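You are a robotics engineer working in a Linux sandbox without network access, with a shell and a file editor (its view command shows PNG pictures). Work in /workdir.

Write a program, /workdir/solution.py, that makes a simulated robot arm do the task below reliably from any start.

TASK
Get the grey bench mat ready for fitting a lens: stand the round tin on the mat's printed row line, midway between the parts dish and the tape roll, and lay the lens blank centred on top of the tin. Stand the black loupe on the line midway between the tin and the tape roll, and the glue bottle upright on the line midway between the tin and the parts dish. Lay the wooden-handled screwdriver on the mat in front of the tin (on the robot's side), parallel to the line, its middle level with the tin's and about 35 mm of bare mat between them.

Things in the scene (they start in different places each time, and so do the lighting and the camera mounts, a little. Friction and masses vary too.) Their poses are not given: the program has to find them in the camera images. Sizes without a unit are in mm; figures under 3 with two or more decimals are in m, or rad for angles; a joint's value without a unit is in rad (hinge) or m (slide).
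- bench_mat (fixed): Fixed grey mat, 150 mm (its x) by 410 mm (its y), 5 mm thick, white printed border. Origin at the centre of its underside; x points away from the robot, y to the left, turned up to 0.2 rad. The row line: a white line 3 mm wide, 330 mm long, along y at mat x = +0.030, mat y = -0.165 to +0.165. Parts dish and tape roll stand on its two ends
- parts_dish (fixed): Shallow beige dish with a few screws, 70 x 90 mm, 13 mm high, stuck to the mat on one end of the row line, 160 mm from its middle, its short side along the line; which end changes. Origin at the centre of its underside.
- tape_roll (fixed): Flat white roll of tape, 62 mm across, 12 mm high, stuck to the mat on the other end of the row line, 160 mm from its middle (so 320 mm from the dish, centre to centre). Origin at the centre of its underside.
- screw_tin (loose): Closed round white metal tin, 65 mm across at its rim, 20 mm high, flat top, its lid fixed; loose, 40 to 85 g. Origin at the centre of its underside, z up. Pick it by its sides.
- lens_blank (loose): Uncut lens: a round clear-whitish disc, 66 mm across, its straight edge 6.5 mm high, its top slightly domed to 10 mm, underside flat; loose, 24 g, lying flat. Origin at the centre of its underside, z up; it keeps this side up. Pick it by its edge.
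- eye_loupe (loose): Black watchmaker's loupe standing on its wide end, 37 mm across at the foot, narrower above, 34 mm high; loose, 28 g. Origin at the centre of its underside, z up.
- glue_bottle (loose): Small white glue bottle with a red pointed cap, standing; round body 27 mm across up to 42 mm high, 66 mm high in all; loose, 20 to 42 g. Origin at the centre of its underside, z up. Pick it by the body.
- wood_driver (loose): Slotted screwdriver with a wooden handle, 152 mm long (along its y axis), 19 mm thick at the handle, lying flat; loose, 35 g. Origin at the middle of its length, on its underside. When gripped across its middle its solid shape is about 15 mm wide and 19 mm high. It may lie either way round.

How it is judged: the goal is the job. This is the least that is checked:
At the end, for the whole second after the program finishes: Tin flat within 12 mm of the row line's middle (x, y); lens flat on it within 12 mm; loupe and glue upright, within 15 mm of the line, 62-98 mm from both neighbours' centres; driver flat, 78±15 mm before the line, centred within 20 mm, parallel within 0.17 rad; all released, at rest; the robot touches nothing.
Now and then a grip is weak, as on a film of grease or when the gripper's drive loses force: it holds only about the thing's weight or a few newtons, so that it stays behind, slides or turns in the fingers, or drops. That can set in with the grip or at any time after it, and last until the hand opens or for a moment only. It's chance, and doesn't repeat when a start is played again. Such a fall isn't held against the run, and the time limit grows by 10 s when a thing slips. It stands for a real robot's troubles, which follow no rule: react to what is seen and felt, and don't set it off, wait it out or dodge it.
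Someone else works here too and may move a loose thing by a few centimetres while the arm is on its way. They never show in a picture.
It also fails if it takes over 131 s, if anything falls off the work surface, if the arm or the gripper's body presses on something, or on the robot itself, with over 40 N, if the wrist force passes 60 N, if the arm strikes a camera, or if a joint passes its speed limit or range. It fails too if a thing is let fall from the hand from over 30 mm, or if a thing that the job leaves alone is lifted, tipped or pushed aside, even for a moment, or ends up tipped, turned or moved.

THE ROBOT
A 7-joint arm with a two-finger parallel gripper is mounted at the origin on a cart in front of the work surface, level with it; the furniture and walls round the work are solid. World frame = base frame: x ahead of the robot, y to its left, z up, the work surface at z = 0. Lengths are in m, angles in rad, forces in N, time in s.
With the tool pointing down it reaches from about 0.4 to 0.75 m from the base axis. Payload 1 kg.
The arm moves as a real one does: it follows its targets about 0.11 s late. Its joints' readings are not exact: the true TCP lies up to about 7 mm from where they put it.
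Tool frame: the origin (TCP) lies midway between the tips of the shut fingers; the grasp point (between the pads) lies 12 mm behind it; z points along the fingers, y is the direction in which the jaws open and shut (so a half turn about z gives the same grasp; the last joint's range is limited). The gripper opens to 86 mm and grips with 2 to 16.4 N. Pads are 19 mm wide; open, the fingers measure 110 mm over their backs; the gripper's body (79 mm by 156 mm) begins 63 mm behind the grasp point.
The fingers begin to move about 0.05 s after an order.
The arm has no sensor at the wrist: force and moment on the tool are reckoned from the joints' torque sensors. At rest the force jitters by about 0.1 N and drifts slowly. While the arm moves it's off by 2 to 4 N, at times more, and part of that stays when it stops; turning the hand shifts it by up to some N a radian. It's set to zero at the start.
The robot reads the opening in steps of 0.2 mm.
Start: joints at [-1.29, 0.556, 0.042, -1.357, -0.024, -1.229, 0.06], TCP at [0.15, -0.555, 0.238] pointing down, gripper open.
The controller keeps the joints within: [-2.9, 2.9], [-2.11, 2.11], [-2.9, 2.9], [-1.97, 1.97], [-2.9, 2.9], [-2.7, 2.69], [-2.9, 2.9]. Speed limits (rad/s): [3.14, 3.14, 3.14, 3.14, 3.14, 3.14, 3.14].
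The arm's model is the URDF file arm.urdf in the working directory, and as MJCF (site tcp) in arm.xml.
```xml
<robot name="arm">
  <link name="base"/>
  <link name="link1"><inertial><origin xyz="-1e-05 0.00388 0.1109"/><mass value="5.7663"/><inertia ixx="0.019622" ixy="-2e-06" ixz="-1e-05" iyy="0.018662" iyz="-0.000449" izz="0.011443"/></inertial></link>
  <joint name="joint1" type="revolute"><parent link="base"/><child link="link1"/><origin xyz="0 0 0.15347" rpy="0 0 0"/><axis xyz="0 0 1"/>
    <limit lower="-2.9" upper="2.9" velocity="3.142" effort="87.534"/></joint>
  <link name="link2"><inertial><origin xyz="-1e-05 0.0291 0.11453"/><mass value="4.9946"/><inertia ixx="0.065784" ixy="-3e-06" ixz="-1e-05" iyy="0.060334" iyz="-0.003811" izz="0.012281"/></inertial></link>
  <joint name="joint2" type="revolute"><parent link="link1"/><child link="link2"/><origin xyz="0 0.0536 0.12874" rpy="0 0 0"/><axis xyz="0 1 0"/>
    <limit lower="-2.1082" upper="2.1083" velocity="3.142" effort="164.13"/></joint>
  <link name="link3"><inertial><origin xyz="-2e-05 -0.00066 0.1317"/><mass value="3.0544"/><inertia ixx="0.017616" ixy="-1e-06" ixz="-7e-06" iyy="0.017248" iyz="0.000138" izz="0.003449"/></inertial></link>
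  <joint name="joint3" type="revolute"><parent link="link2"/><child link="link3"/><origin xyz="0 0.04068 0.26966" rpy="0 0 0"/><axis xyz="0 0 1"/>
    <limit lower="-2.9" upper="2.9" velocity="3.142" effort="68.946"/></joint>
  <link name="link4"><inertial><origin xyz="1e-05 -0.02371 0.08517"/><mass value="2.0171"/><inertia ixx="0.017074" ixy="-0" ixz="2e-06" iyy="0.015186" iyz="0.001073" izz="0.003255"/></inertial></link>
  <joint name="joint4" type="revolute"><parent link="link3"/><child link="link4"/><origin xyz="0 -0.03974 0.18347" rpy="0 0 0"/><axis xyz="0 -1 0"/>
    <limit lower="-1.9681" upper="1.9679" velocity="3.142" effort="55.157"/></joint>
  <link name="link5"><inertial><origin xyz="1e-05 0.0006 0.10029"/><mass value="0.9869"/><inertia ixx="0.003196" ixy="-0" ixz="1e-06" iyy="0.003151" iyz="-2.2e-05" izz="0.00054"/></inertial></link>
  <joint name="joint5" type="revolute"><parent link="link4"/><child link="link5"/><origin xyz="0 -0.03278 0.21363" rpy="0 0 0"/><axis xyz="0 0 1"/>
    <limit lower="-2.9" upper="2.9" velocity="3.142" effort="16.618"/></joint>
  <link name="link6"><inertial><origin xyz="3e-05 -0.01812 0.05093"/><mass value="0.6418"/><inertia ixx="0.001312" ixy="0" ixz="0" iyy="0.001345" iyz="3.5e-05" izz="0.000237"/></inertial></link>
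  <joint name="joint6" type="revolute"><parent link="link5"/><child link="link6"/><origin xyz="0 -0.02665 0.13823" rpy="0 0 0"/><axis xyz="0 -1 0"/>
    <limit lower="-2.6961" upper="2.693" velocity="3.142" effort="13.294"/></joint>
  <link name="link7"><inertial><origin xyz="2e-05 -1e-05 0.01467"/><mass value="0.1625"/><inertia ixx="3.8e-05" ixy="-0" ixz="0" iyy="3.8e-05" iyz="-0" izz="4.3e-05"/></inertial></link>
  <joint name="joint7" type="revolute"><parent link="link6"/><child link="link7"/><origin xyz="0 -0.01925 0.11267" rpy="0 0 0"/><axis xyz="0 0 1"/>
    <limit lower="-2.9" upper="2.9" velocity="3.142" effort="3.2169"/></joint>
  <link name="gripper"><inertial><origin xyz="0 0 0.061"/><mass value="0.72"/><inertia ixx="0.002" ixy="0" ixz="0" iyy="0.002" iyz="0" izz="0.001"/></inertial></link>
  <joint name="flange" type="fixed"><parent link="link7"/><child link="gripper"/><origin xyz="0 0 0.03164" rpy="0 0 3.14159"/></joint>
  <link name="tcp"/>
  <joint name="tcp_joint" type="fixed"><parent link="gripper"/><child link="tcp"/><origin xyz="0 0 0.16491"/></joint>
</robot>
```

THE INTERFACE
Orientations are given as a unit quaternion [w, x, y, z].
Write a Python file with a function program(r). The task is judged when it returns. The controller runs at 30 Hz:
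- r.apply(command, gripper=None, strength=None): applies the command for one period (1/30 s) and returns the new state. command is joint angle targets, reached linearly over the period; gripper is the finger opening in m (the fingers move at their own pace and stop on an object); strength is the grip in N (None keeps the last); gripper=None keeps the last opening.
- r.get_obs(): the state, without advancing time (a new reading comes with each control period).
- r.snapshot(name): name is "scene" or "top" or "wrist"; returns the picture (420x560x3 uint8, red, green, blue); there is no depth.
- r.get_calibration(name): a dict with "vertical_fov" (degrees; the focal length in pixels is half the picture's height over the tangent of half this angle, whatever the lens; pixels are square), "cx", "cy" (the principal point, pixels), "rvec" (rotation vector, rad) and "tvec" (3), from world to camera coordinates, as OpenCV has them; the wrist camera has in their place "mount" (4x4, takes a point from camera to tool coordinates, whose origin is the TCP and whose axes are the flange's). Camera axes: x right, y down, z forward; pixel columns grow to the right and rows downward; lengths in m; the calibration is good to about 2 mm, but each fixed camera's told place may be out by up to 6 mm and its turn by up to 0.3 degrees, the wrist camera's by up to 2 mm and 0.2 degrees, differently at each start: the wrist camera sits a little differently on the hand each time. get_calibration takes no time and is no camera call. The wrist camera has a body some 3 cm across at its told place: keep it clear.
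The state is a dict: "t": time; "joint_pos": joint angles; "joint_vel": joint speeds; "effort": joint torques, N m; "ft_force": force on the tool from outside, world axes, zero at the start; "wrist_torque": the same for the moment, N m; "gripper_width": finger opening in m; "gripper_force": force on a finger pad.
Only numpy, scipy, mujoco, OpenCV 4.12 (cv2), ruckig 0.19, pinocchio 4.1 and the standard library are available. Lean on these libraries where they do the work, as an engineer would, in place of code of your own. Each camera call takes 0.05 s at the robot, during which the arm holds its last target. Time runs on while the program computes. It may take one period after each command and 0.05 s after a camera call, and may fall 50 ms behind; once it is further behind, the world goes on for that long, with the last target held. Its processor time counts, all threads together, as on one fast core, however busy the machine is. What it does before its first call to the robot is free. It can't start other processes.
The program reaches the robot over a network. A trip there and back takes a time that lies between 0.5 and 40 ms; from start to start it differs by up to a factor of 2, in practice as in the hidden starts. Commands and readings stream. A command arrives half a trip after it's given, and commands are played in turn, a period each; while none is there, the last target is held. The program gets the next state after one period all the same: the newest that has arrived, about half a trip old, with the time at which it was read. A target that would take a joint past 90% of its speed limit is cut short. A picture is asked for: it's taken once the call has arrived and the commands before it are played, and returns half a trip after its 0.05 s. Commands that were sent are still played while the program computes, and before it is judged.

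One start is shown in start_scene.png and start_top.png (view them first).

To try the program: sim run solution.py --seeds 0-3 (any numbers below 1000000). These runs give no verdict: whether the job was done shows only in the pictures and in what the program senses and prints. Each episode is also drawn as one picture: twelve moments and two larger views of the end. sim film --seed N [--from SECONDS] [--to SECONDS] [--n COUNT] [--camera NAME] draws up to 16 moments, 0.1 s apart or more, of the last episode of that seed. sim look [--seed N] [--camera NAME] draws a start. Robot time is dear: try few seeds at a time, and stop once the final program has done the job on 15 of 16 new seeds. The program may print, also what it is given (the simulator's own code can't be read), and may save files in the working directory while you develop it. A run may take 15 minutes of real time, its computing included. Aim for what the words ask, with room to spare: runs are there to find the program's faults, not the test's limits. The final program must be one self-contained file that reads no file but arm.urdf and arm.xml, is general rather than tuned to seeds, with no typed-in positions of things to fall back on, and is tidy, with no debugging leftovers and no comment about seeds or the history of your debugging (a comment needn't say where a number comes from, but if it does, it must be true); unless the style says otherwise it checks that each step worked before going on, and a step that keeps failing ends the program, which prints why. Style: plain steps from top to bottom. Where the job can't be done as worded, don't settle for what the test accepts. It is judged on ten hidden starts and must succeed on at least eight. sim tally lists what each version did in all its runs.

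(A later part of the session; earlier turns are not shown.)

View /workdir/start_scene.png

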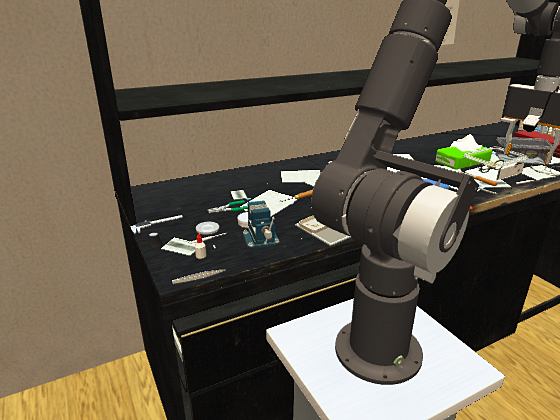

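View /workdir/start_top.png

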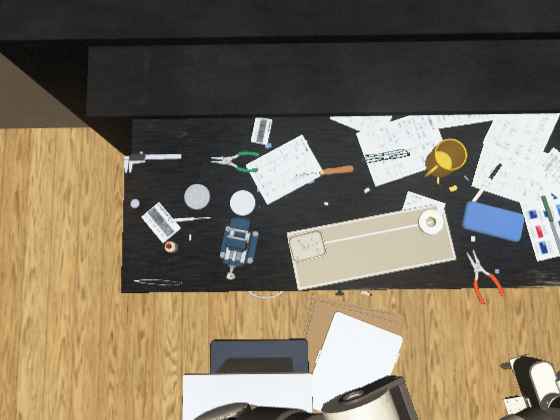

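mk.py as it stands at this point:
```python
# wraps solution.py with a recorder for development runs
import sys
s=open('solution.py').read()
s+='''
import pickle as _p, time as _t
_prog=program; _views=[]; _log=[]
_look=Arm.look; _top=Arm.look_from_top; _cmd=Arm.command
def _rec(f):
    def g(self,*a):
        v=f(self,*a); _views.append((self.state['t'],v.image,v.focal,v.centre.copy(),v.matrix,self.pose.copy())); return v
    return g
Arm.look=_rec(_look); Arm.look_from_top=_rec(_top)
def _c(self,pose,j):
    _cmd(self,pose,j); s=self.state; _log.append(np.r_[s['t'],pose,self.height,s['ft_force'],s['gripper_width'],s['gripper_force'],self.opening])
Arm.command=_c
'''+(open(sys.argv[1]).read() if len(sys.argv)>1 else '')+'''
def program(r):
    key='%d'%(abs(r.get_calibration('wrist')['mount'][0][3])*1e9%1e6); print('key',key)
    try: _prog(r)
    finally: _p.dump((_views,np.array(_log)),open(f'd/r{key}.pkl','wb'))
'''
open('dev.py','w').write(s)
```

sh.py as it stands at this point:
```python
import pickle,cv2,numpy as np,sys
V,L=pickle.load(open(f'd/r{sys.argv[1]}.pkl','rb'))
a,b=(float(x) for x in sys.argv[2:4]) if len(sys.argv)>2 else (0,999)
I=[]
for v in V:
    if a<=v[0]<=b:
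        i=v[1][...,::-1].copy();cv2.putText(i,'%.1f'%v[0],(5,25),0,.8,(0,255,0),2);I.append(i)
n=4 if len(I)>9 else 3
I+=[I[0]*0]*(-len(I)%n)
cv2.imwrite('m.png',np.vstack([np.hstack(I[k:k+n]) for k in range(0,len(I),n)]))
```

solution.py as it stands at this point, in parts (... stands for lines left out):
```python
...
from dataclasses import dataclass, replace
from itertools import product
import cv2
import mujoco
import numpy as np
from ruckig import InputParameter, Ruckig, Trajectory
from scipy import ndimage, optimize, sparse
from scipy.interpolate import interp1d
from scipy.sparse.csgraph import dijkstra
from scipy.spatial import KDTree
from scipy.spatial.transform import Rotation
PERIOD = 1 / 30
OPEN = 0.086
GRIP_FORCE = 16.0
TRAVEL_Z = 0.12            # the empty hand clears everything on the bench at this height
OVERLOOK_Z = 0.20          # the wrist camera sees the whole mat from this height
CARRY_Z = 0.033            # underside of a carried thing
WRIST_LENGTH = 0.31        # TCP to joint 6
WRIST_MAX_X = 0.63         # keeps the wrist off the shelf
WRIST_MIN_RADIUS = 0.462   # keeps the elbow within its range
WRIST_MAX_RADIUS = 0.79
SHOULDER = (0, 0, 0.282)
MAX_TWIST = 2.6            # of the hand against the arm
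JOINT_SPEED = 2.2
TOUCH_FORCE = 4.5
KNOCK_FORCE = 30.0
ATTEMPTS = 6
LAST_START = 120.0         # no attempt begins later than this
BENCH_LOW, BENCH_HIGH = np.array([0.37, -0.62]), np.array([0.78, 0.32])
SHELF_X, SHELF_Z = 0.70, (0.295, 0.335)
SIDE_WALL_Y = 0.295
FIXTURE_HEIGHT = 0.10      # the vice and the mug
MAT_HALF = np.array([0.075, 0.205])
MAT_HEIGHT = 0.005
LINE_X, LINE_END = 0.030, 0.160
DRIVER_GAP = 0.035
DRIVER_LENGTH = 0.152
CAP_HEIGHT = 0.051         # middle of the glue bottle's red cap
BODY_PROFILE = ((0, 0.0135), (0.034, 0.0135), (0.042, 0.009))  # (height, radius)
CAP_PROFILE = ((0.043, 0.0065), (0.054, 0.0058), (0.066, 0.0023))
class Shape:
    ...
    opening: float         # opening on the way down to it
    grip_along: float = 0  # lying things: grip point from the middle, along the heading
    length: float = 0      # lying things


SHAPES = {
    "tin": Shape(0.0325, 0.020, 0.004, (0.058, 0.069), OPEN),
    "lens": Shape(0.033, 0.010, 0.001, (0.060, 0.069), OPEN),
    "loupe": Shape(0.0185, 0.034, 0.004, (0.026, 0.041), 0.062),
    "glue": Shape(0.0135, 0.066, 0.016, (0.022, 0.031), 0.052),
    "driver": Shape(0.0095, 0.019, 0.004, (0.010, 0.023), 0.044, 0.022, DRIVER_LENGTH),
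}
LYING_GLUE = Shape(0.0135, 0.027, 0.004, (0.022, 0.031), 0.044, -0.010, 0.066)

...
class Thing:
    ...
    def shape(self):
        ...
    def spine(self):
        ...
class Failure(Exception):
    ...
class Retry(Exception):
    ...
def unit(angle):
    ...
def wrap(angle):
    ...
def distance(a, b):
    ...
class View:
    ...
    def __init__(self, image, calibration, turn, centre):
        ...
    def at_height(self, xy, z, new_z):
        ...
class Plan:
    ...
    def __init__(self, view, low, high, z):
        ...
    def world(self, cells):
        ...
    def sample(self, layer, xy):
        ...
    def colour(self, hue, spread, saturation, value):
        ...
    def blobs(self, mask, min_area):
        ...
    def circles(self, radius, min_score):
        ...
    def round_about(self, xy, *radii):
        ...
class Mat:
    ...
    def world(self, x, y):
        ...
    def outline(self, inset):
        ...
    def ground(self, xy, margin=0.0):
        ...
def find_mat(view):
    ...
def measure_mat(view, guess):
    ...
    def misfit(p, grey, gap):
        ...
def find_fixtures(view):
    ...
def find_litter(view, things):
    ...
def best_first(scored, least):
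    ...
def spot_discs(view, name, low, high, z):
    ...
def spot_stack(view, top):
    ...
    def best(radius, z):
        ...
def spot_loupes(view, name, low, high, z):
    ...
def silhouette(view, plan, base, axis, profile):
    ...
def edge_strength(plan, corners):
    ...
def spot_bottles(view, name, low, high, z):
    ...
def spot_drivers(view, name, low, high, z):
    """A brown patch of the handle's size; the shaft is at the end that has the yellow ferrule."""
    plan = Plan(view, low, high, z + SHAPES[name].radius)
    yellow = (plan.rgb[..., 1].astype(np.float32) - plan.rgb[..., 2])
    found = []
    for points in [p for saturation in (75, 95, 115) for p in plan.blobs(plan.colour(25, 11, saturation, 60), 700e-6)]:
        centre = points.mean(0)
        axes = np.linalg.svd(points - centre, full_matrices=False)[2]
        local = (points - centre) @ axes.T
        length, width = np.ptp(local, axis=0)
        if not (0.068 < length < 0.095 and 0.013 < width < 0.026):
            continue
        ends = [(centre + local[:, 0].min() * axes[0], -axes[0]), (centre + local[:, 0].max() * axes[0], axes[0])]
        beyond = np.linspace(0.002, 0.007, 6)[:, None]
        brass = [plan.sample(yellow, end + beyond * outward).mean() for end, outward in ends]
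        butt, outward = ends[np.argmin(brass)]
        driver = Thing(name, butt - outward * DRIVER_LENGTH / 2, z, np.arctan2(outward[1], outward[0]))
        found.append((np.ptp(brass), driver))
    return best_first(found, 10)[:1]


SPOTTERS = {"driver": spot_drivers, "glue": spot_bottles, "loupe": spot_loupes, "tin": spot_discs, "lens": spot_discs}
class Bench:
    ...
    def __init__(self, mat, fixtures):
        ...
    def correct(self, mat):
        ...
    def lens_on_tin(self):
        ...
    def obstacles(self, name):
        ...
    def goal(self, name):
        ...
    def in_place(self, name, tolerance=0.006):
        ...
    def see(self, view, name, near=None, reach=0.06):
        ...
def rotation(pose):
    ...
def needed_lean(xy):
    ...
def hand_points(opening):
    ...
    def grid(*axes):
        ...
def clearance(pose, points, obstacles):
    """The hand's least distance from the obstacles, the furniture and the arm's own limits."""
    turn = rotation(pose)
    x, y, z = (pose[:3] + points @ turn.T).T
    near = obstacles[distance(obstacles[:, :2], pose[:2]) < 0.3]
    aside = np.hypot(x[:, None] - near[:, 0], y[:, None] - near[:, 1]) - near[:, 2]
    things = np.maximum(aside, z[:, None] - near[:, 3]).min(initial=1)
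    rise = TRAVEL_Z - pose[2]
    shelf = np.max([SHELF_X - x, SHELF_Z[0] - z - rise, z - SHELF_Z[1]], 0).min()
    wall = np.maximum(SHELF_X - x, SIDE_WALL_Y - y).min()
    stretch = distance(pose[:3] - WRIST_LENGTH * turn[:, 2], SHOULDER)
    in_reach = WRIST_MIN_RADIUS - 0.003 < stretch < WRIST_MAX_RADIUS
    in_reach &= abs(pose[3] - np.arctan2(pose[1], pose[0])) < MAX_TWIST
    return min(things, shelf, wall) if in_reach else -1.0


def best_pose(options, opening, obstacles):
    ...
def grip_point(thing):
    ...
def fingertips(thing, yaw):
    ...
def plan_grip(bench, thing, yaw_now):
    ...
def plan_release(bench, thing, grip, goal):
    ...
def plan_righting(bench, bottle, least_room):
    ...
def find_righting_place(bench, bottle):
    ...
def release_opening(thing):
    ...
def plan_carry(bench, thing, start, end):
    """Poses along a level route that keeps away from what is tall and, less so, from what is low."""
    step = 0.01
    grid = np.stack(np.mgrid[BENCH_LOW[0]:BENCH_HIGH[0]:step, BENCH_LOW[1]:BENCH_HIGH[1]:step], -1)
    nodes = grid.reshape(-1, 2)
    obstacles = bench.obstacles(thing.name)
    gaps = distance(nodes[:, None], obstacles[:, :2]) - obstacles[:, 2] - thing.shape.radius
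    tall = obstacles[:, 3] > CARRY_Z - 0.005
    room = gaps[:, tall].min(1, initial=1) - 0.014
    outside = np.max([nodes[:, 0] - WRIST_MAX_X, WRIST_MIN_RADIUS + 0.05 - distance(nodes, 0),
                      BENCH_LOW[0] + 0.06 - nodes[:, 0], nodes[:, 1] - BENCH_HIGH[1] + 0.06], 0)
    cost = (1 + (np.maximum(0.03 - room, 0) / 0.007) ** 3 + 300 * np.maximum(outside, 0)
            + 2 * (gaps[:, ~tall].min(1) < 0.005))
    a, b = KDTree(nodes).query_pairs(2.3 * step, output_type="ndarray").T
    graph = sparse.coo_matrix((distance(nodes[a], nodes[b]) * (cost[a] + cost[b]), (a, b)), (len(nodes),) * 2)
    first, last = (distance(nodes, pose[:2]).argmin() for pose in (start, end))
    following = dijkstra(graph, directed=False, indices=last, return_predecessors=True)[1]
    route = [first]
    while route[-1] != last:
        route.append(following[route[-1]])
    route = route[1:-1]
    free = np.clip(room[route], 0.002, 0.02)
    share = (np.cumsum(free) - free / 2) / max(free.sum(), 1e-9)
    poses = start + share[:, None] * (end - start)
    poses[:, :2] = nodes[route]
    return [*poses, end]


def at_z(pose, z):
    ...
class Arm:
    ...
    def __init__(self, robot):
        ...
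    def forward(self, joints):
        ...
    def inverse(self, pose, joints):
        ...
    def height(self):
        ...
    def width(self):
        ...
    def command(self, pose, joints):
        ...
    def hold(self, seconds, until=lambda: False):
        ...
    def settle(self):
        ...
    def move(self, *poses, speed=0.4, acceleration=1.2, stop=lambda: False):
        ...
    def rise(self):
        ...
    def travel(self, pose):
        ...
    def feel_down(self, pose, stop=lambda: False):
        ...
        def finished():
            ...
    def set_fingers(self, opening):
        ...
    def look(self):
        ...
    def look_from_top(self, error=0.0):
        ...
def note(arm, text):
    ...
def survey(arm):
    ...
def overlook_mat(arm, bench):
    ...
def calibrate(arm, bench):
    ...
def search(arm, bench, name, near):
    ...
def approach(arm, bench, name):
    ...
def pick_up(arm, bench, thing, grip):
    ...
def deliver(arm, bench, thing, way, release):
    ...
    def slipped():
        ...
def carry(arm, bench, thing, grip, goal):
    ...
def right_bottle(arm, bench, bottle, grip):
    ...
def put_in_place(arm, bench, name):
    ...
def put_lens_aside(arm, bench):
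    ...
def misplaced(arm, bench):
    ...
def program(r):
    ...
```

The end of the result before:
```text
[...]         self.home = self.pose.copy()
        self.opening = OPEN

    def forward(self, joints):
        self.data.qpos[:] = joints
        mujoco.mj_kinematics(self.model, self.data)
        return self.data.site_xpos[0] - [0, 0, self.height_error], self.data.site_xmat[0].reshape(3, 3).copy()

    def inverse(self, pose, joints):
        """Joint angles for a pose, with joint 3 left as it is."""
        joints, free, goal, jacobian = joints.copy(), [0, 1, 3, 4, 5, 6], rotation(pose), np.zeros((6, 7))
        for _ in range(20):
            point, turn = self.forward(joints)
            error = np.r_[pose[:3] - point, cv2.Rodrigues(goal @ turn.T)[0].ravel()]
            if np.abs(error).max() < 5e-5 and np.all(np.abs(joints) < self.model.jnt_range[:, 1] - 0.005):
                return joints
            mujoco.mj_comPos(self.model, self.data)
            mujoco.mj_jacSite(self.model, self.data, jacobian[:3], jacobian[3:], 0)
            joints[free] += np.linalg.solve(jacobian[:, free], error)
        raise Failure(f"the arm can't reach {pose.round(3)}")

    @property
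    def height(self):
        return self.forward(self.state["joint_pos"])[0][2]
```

```bash
cd /workdir; sed -i 's/0.001, (0.060, 0.069), OPEN/0.001, (0.063, 0.069), OPEN/' solution.py; cat > inj.py <<'E'
_PLAN={'536289':[('lens',.085),('tin',.10)],'536987':[('lens',.062),('glue',.075)]}
_st=dict(g=None,n=0,w=0)
_del=deliver
def deliver(arm,bench,thing,way,release):
    key='%d'%(abs(arm.robot.get_calibration('wrist')['mount'][0][3])*1e9%1e6)
    for p in _PLAN.get(key,[]):
        if p[0]==thing.name:
            _PLAN[key].remove(p); _st.update(g=release[:2],d=p[1],n=0,w=arm.width); break
    _del(arm,bench,thing,way,release)
_c2=Arm.command
def _c3(self,pose,j):
    if _st['g'] is not None and distance(pose[:2],_st['g'])<_st['d']:
        _st['n']+=1;o=self.opening
        if _st['n']<=4: self.opening=_st['w']+.005
        _c2(self,pose,j);self.opening=o
        self.state=dict(self.state,gripper_width=min(self.width,_st['w']))
        if _st['n']>9:_st['g']=None
    else:_c2(self,pose,j)
Arm.command=_c3
E
python3 mk.py inj.py; sim run dev.py --seeds 1,4 2>&1 | cut -c1-200; python3 sh.py 536289 60 99; mv m.png m1.png; python3 sh.py 536987 46 130
```

View /workdir/m1.png

View /workdir/m.png

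```text
seed 1: ran (82.46 s, 1.04 s of it while the program computed)
  peaks (forces smoothed over 0.04 s; joint_speed as a share of its limit): {'wrist_N': 16.94, 'joint_speed': 0.64}
  printed:
    key 536289
    16.2 s: the driver is 0.2 mm from its place
    26.5 s: the loupe is 0.3 mm from its place
    38.5 s: the glue is 1.9 mm from its place
    46.6 s: the tin slipped
    48.9 s: the tin is 92.8 mm from its place
    58.0 s: the tin is 1.2 mm from its place
    67.3 s: the lens slipped
    69.9 s: the lens is 92.9 mm from its place
    79.1 s: the lens is 1.9 mm from its place
    81.1 s: the mat is ready
seed 4: ran (55.11 s, 0.62 s of it while the program computed)
  peaks (forces smoothed over 0.04 s; joint_speed as a share of its limit): {'wrist_N': 14.35, 'joint_speed': 0.58}
  printed:
    key 536987
    16.1 s: the driver is 0.7 mm from its place
    26.9 s: the loupe is 1.2 mm from its place
    38.9 s: the tin is 0.5 mm from its place
    49.0 s: the glue slipped
    53.7 s: stopped: the glue is nowhere to be seen
seed 1 drawn, picture: /workdir/pics/film_27_1.png
seed 4 drawn, picture: /workdir/pics/film_27_4.png
2 run
```

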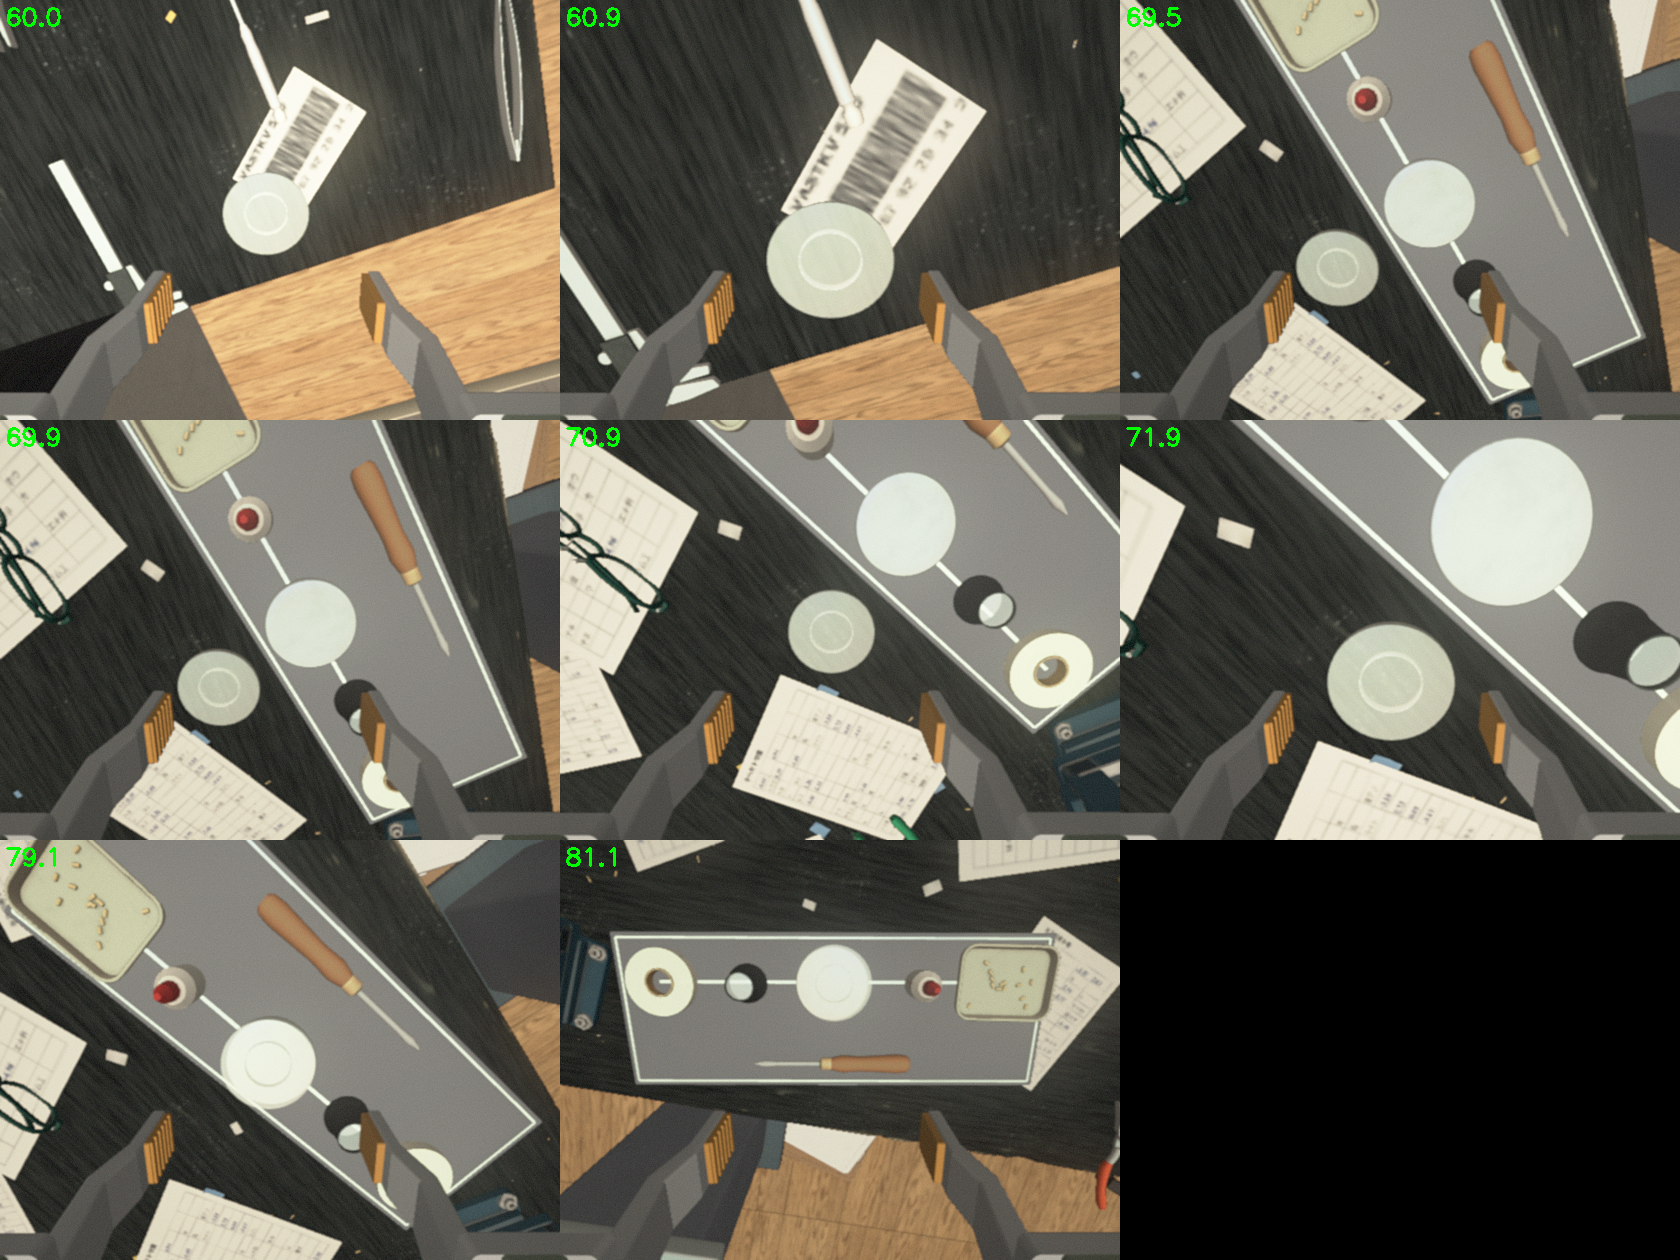

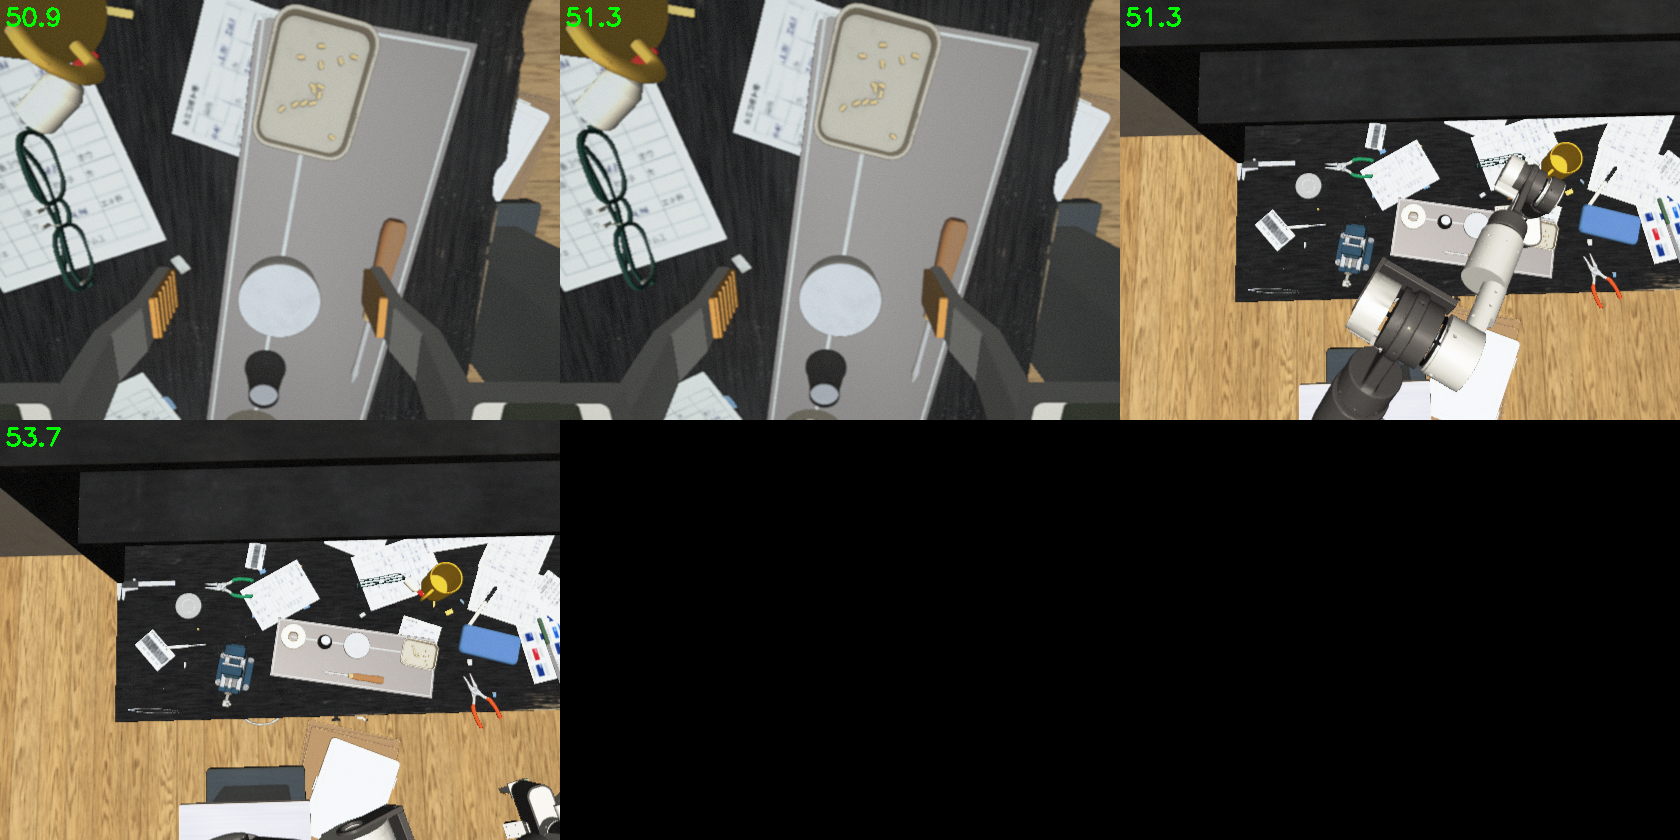

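```bash
cd /workdir; sed -i "1s/.*/_PLAN={'536987':[('lens',.036)]}/" inj.py; python3 mk.py inj.py; sim run dev.py --seeds 4 2>&1 | cut -c1-200; python3 sh.py 536987 58 130
```

View /workdir/m.png

```text
seed 4: ran (77.89 s, 1.02 s of it while the program computed)
  peaks (forces smoothed over 0.04 s; joint_speed as a share of its limit): {'wrist_N': 14.34, 'joint_speed': 0.63}
  printed:
    key 536987
    16.1 s: the driver is 1.1 mm from its place
    26.8 s: the loupe is 1.3 mm from its place
    38.8 s: the tin is 0.9 mm from its place
    52.4 s: the glue is 0.7 mm from its place
    61.8 s: the lens slipped
    64.5 s: the lens is 72.5 mm from its place
    74.4 s: the lens is 1.8 mm from its place
    76.5 s: the mat is ready
seed 4 drawn, picture: /workdir/pics/film_28_4.png
1 run
```

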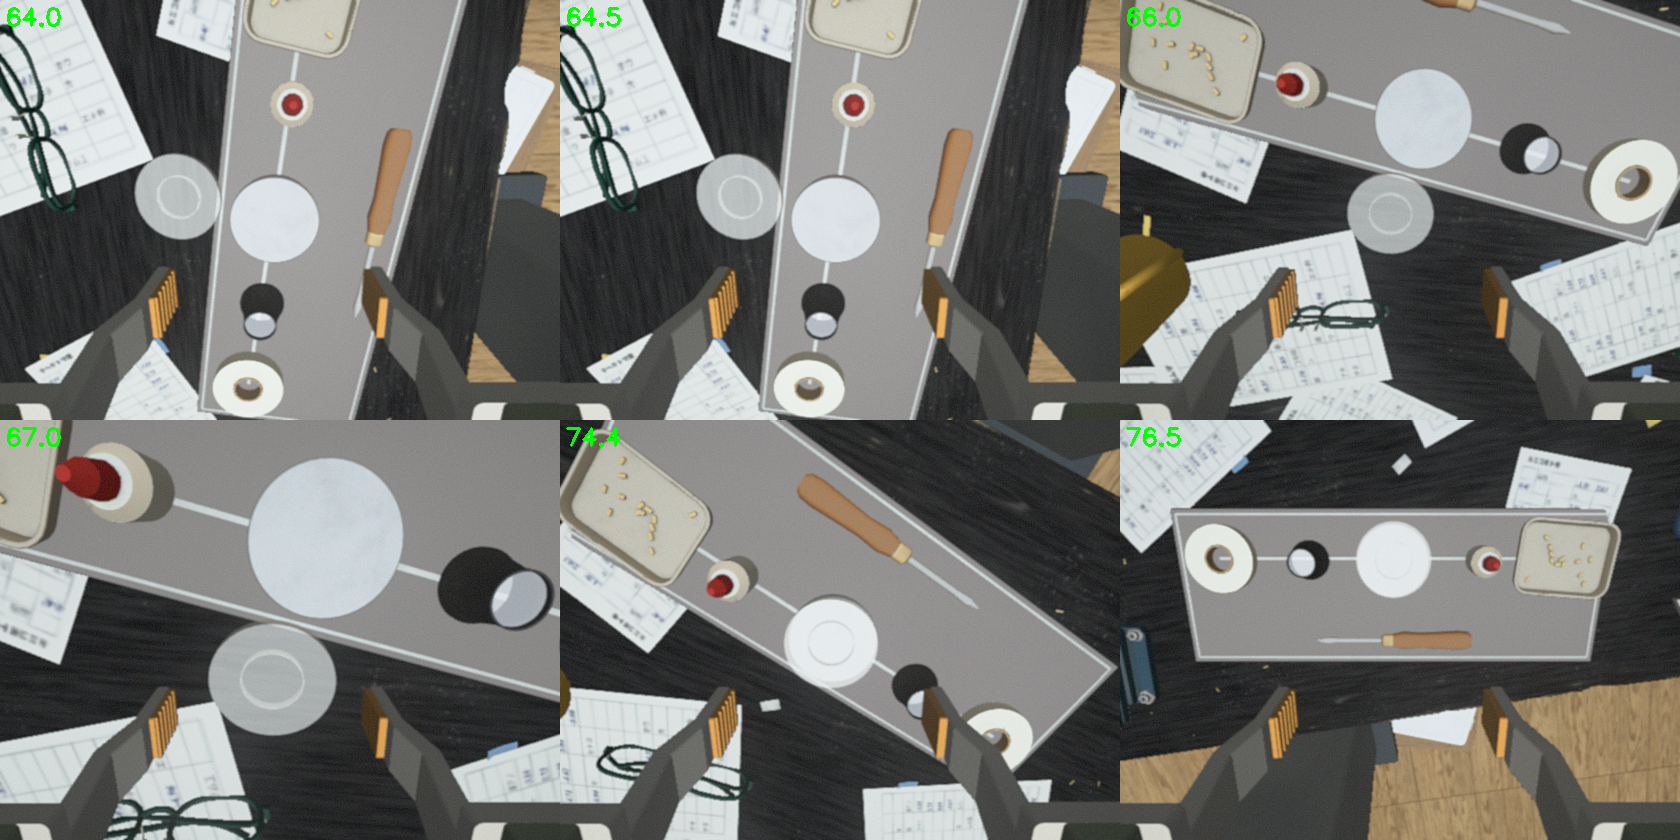

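```bash
cd /workdir; python3 - <<'E'
s=open('solution.py').read()
s=s.replace('''    free = np.clip(room[route]''','''    # The hand does its turning where there is most room.
    free = np.clip(room[route]''')
s=s.replace('''"""The hand's least distance from the obstacles, the furniture and the arm's own limits."""''','''"""The hand's least distance from the obstacles and the furniture; negative if the pose is out of reach."""''')
s=s.replace("yellow = (plan.rgb[..., 1].astype(np.float32) - plan.rgb[..., 2])","yellow = plan.rgb[..., 1].astype(np.float32) - plan.rgb[..., 2]")
open('solution.py','w').write(s)
E
cat > ends.py <<'E'
import cv2,numpy as np,re,sys
F=re.findall(r'seed (\d+) drawn, picture: (\S+)',open(sys.argv[1]).read());I=[]
for s,f in F:
    i=cv2.imread(f)[675:1000,:600].copy();cv2.putText(i,s,(5,50),0,.9,(0,255,0),2);I.append(i)
I+=[I[0]*0]*(-len(I)%3)
cv2.imwrite('m.png',np.vstack([np.hstack(I[k:k+3]) for k in range(0,len(I),3)]))
E
sim run solution.py --seeds 1000-1007 > f1.txt 2>&1; grep -v drawn f1.txt | cut -c1-220; python3 ends.py f1.txt
```

View /workdir/m.png

```text
seed 1000: ran (67.4 s, 0.79 s of it while the program computed)
  peaks (forces smoothed over 0.04 s; joint_speed as a share of its limit): {'wrist_N': 14.93, 'joint_speed': 0.58}; upsets: ['screw_tin was moved 30 mm at 16.9 s']
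  printed:
    16.0 s: the driver is 0.7 mm from its place
    28.1 s: the glue is 2.0 mm from its place
    40.4 s: the tin is 1.5 mm from its place
    52.2 s: the loupe is 1.2 mm from its place
    64.8 s: the lens is 1.4 mm from its place
    66.0 s: the mat is ready
seed 1001: ran (75.72 s, 0.78 s of it while the program computed)
  peaks (forces smoothed over 0.04 s; joint_speed as a share of its limit): {'wrist_N': 10.54, 'joint_speed': 0.6}; upsets: ['screw_tin was moved 31 mm at 18.7 s']
  printed:
    16.2 s: the driver is 0.5 mm from its place
    29.2 s: the glue is 0.8 mm from its place
    42.5 s: the tin is 2.1 mm from its place
    55.2 s: the loupe is 0.7 mm from its place
    60.9 s: the lens slipped
    63.0 s: the lens is 323.4 mm from its place
    73.1 s: the lens is 1.4 mm from its place
    74.3 s: the mat is ready
seed 1002: ran (67.05 s, 0.71 s of it while the program computed)
  peaks (forces smoothed over 0.04 s; joint_speed as a share of its limit): {'wrist_N': 11.71, 'joint_speed': 0.61}
  printed:
    16.4 s: the driver is 1.1 mm from its place
    26.8 s: the tin is 0.8 mm from its place
    38.9 s: the glue is 1.9 mm from its place
    51.3 s: the loupe is 1.2 mm from its place
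    64.2 s: the lens is 0.4 mm from its place
    65.7 s: the mat is ready
seed 1003: ran (69.21 s, 0.77 s of it while the program computed)
  peaks (forces smoothed over 0.04 s; joint_speed as a share of its limit): {'wrist_N': 12.05, 'joint_speed': 0.64}; upsets: ['screw_tin was moved 34 mm at 17.5 s']
  printed:
    16.3 s: the driver is 1.0 mm from its place
    28.5 s: the glue is 1.7 mm from its place
    40.2 s: the loupe is 0.5 mm from its place
    53.0 s: the tin is 1.3 mm from its place
    66.0 s: the lens is 0.7 mm from its place
    67.8 s: the mat is ready
seed 1004: ran (82.46 s, 0.87 s of it while the program computed)
  peaks (forces smoothed over 0.04 s; joint_speed as a share of its limit): {'wrist_N': 14.61, 'joint_speed': 0.59}; upsets: ['screw_tin was moved 32 mm at 7.0 s']
  printed:
    16.4 s: the driver is 1.5 mm from its place
    22.9 s: the tin slipped
    24.9 s: the tin is 325.2 mm from its place
    34.4 s: the tin is 0.5 mm from its place
    40.6 s: the loupe slipped
    42.7 s: the loupe is 545.3 mm from its place
    54.1 s: the loupe is 1.7 mm from its place
    67.5 s: the glue is 1.1 mm from its place
    79.9 s: the lens is 0.8 mm from its place
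    81.1 s: the mat is ready
seed 1005: ran (65.89 s, 0.73 s of it while the program computed)
  peaks (forces smoothed over 0.04 s; joint_speed as a share of its limit): {'wrist_N': 17.55, 'joint_speed': 0.59}
  printed:
    16.4 s: the driver is 0.7 mm from its place
    28.2 s: the glue is 1.1 mm from its place
    40.4 s: the loupe is 0.7 mm from its place
    52.6 s: the tin is 1.5 mm from its place
    63.3 s: the lens is 2.8 mm from its place
    64.5 s: the mat is ready
seed 1006: ran (68.07 s, 0.74 s of it while the program computed)
  peaks (forces smoothed over 0.04 s; joint_speed as a share of its limit): {'wrist_N': 15.43, 'joint_speed': 0.63}; upsets: ['screw_tin was moved 27 mm at 29.6 s']
  printed:
    16.1 s: the driver is 0.4 mm from its place
    28.0 s: the glue is 0.9 mm from its place
    40.2 s: the loupe is 1.0 mm from its place
    53.2 s: the tin is 0.2 mm from its place
    64.9 s: the lens is 0.4 mm from its place
    66.7 s: the mat is ready
seed 1007: ran (75.11 s, 0.81 s of it while the program computed)
  peaks (forces smoothed over 0.04 s; joint_speed as a share of its limit): {'wrist_N': 13.27, 'joint_speed': 0.58}; upsets: ['screw_tin was moved 19 mm at 17.2 s']
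  printed:
    16.4 s: the driver is 0.7 mm from its place
    28.1 s: the tin is 0.8 mm from its place
    33.9 s: the loupe slipped
    36.9 s: the loupe is 532.3 mm from its place
    48.8 s: the loupe is 1.0 mm from its place
    61.9 s: the glue is 0.9 mm from its place
    72.5 s: the lens is 1.0 mm from its place
    73.7 s: the mat is ready
8 run
```

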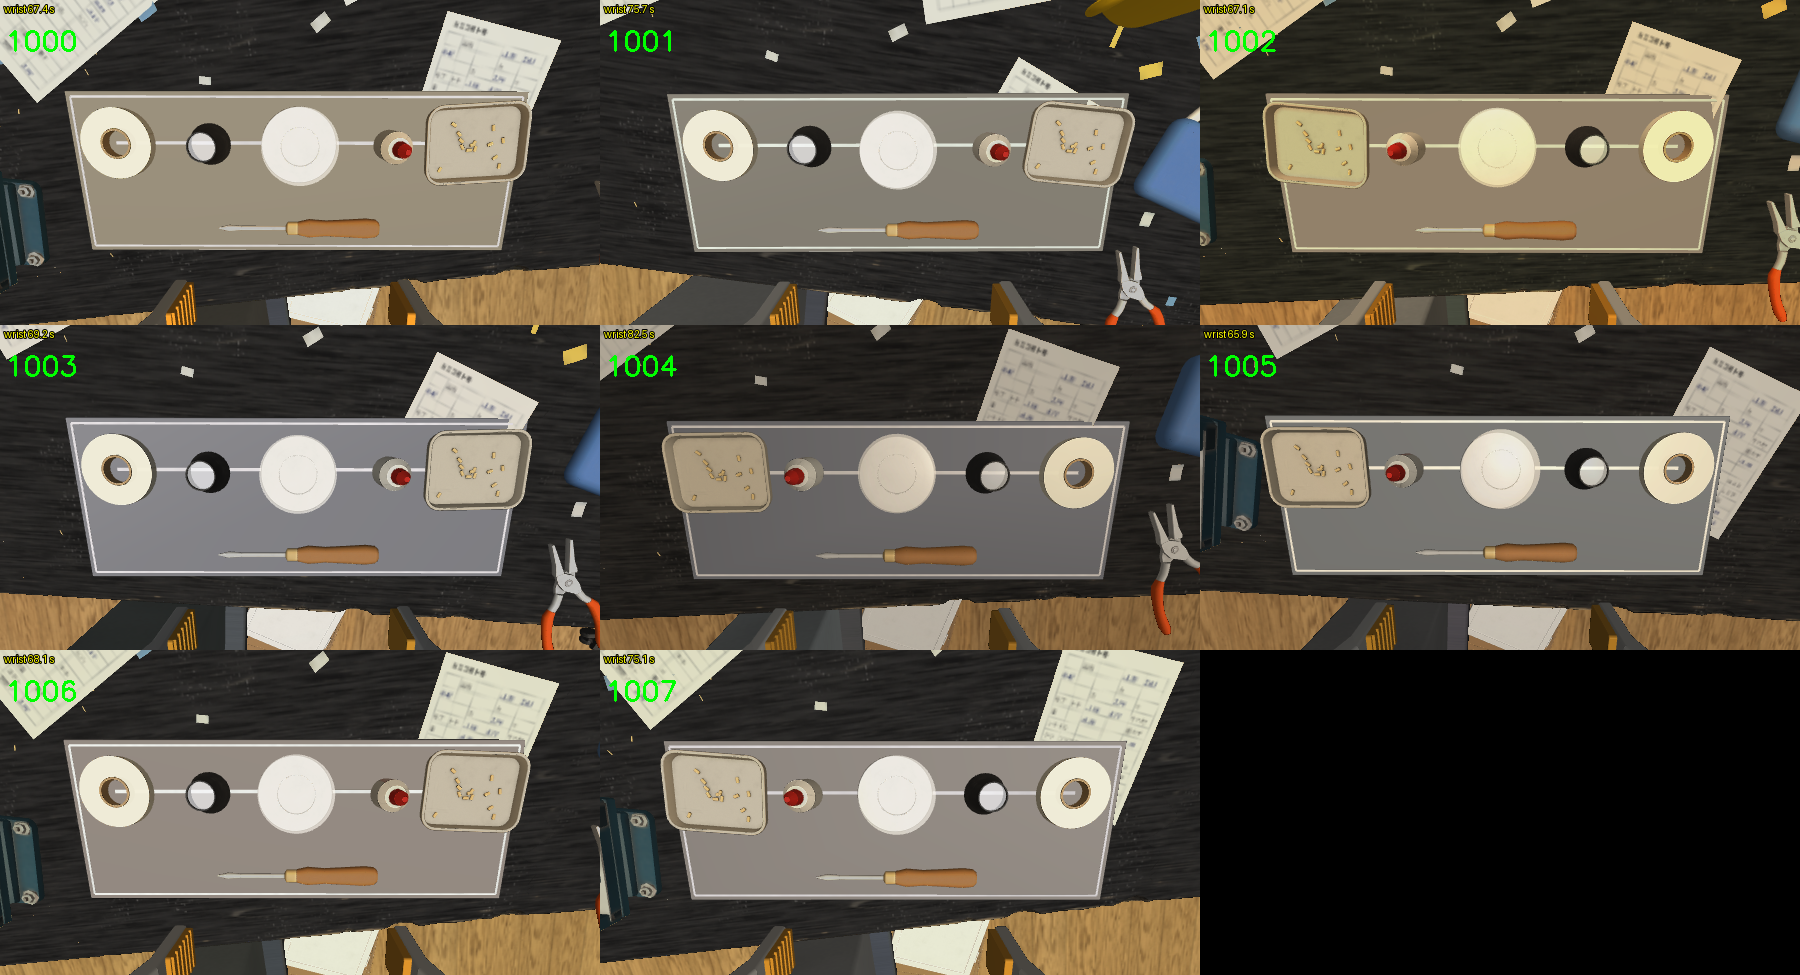

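```bash
cd /workdir; sim run solution.py --seeds 1008-1015 > f2.txt 2>&1; grep -v drawn f2.txt | cut -c1-220; python3 ends.py f2.txt; sim tally | tail -20
```

View /workdir/m.png

```text
seed 1008: ran (69.43 s, 0.82 s of it while the program computed)
  peaks (forces smoothed over 0.04 s; joint_speed as a share of its limit): {'wrist_N': 12.21, 'joint_speed': 0.58}; upsets: ['screw_tin was moved 19 mm at 17.9 s']
  printed:
    16.4 s: the driver is 1.5 mm from its place
    27.3 s: the loupe is 1.2 mm from its place
    40.1 s: the glue is 0.9 mm from its place
    53.8 s: the tin is 1.5 mm from its place
    66.8 s: the lens is 1.4 mm from its place
    68.0 s: the mat is ready
seed 1009: ran (68.35 s, 0.73 s of it while the program computed)
  peaks (forces smoothed over 0.04 s; joint_speed as a share of its limit): {'wrist_N': 11.98, 'joint_speed': 0.58}; upsets: ['screw_tin was moved 32 mm at 17.6 s']
  printed:
    16.3 s: the driver is 1.0 mm from its place
    28.7 s: the loupe is 0.7 mm from its place
    41.7 s: the glue is 0.7 mm from its place
    54.4 s: the tin is 0.8 mm from its place
    65.8 s: the lens is 2.8 mm from its place
    67.0 s: the mat is ready
seed 1010: ran (76.09 s, 0.75 s of it while the program computed)
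  peaks (forces smoothed over 0.04 s; joint_speed as a share of its limit): {'wrist_N': 12.17, 'joint_speed': 0.59}
  printed:
    16.4 s: the driver is 1.0 mm from its place
    27.5 s: the loupe is 0.7 mm from its place
    34.1 s: the glue slipped
    38.1 s: the glue is 354.8 mm from its place
    48.6 s: the glue is 2.0 mm from its place
    60.7 s: the tin is 1.3 mm from its place
    73.1 s: the lens is 1.5 mm from its place
    74.7 s: the mat is ready
seed 1011: ran (75.17 s, 0.82 s of it while the program computed)
  peaks (forces smoothed over 0.04 s; joint_speed as a share of its limit): {'wrist_N': 15.09, 'joint_speed': 0.63}; upsets: ['screw_tin was moved 32 mm at 18.2 s']
  printed:
    16.1 s: the driver is 0.2 mm from its place
    27.4 s: the glue is 1.5 mm from its place
    39.9 s: the tin is 0.4 mm from its place
    46.0 s: the loupe slipped
    49.0 s: the loupe is 633.8 mm from its place
    60.3 s: the loupe is 0.7 mm from its place
    72.0 s: the lens is 1.2 mm from its place
    73.8 s: the mat is ready
seed 1012: ran (66.54 s, 0.76 s of it while the program computed)
  peaks (forces smoothed over 0.04 s; joint_speed as a share of its limit): {'wrist_N': 12.68, 'joint_speed': 0.63}
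  printed:
    16.4 s: the driver is 0.6 mm from its place
    27.6 s: the glue is 0.8 mm from its place
    39.3 s: the loupe is 0.7 mm from its place
    51.5 s: the tin is 0.4 mm from its place
    63.5 s: the lens is 1.1 mm from its place
    65.2 s: the mat is ready
seed 1013: ran (79.17 s, 0.75 s of it while the program computed)
  peaks (forces smoothed over 0.04 s; joint_speed as a share of its limit): {'wrist_N': 14.15, 'joint_speed': 0.65}; upsets: ['screw_tin was moved 30 mm at 17.1 s']
  printed:
    16.2 s: the driver is 0.8 mm from its place
    29.9 s: the tin is 1.0 mm from its place
    42.8 s: the glue is 1.0 mm from its place
    55.2 s: the loupe is 1.2 mm from its place
    63.2 s: the lens slipped
    65.2 s: the lens is 395.2 mm from its place
    76.5 s: the lens is 0.4 mm from its place
    77.8 s: the mat is ready
seed 1014: ran (78.67 s, 0.87 s of it while the program computed)
  peaks (forces smoothed over 0.04 s; joint_speed as a share of its limit): {'wrist_N': 19.87, 'joint_speed': 0.62}
  printed:
    11.2 s: the driver slipped
    13.1 s: the driver is 226.2 mm from its place
    22.2 s: the driver is 1.0 mm from its place
    33.3 s: the loupe is 1.6 mm from its place
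    45.2 s: the glue is 1.8 mm from its place
    57.0 s: the tin is 0.2 mm from its place
    63.2 s: the lens slipped
    65.2 s: the lens is 450.7 mm from its place
    75.9 s: the lens is 2.5 mm from its place
    77.3 s: the mat is ready
seed 1015: ran (68.9 s, 0.76 s of it while the program computed)
  peaks (forces smoothed over 0.04 s; joint_speed as a share of its limit): {'wrist_N': 13.25, 'joint_speed': 0.63}; upsets: ['screw_tin was moved 29 mm at 28.4 s']
  printed:
    16.4 s: the driver is 1.2 mm from its place
    27.4 s: the loupe is 0.7 mm from its place
    40.5 s: the glue is 0.5 mm from its place
    53.9 s: the tin is 0.8 mm from its place
    65.7 s: the lens is 1.3 mm from its place
    67.5 s: the mat is ready
8 run
version 1, p0.py: 1 runs, on seeds 0; peak wrist force 0 N, highest fall 0 mm
version 2, p1.py: 1 runs, on seeds 0; peak wrist force 37 N, highest fall 0 mm
version 3, dev.py: 2 runs, on seeds 0,9; peak wrist force 23 N, highest fall 0 mm
version 4, dev.py: 4 runs, on seeds 1-4; peak wrist force 22 N, highest fall 0 mm
version 5, dev.py: 4 runs, on seeds 1-4; peak wrist force 19 N, highest fall 24 mm
version 6, dev.py: 4 runs, on seeds 1-4; peak wrist force 19 N, highest fall 24 mm
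version 7, dev.py: 3 runs, on seeds 2-4; peak wrist force 24 N, highest fall 24 mm
version 8, dev.py: 6 runs, on seeds 5,15,18,23-24,28; peak wrist force 16 N, highest fall 0 mm
version 9, dev.py: 2 runs, on seeds 1,4; peak wrist force 17 N, highest fall 30 mm
version 10, dev.py: 1 runs, on seeds 4; peak wrist force 14 N, highest fall 4 mm
version 11, solution.py as it stands: 16 runs, on seeds 1000-1015; peak wrist force 20 N, highest fall 15 mm
```

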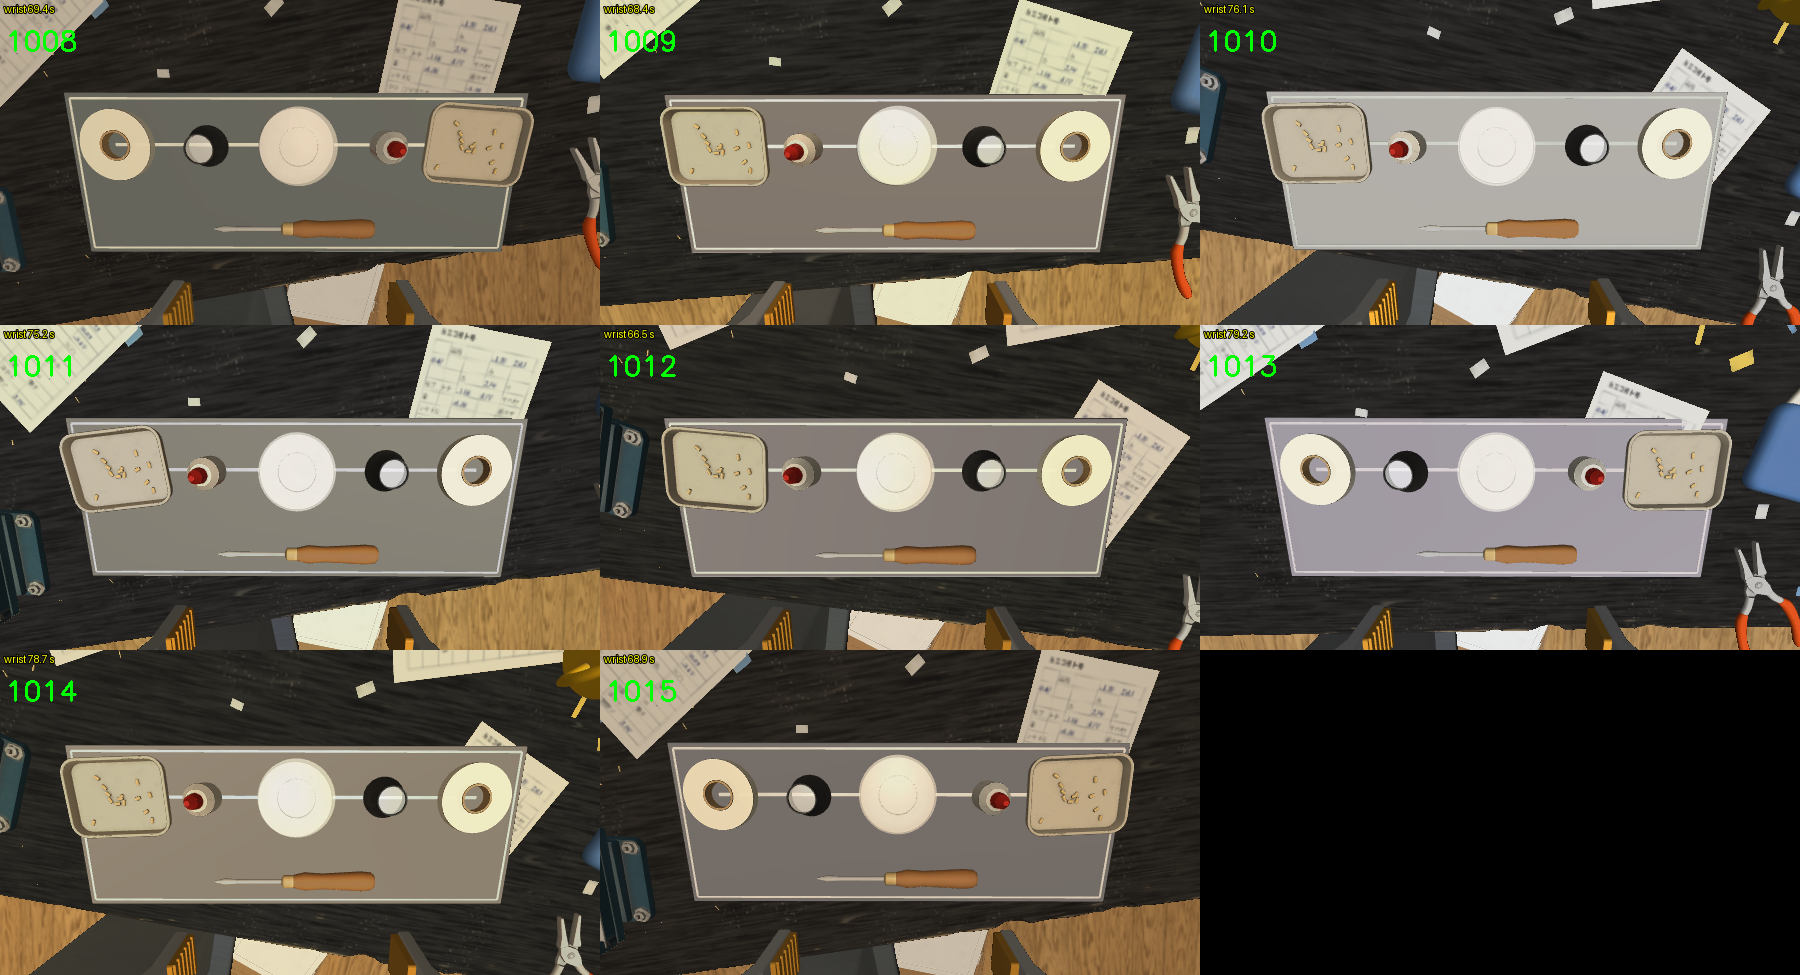

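```bash
cd /workdir; grep -nE 'DBG|seed|pickle|open\(|print\(' solution.py; wc -l solution.py
```

```text
801:    print(f"{arm.state['t']:.1f} s: {text}")
1032 solution.py
```

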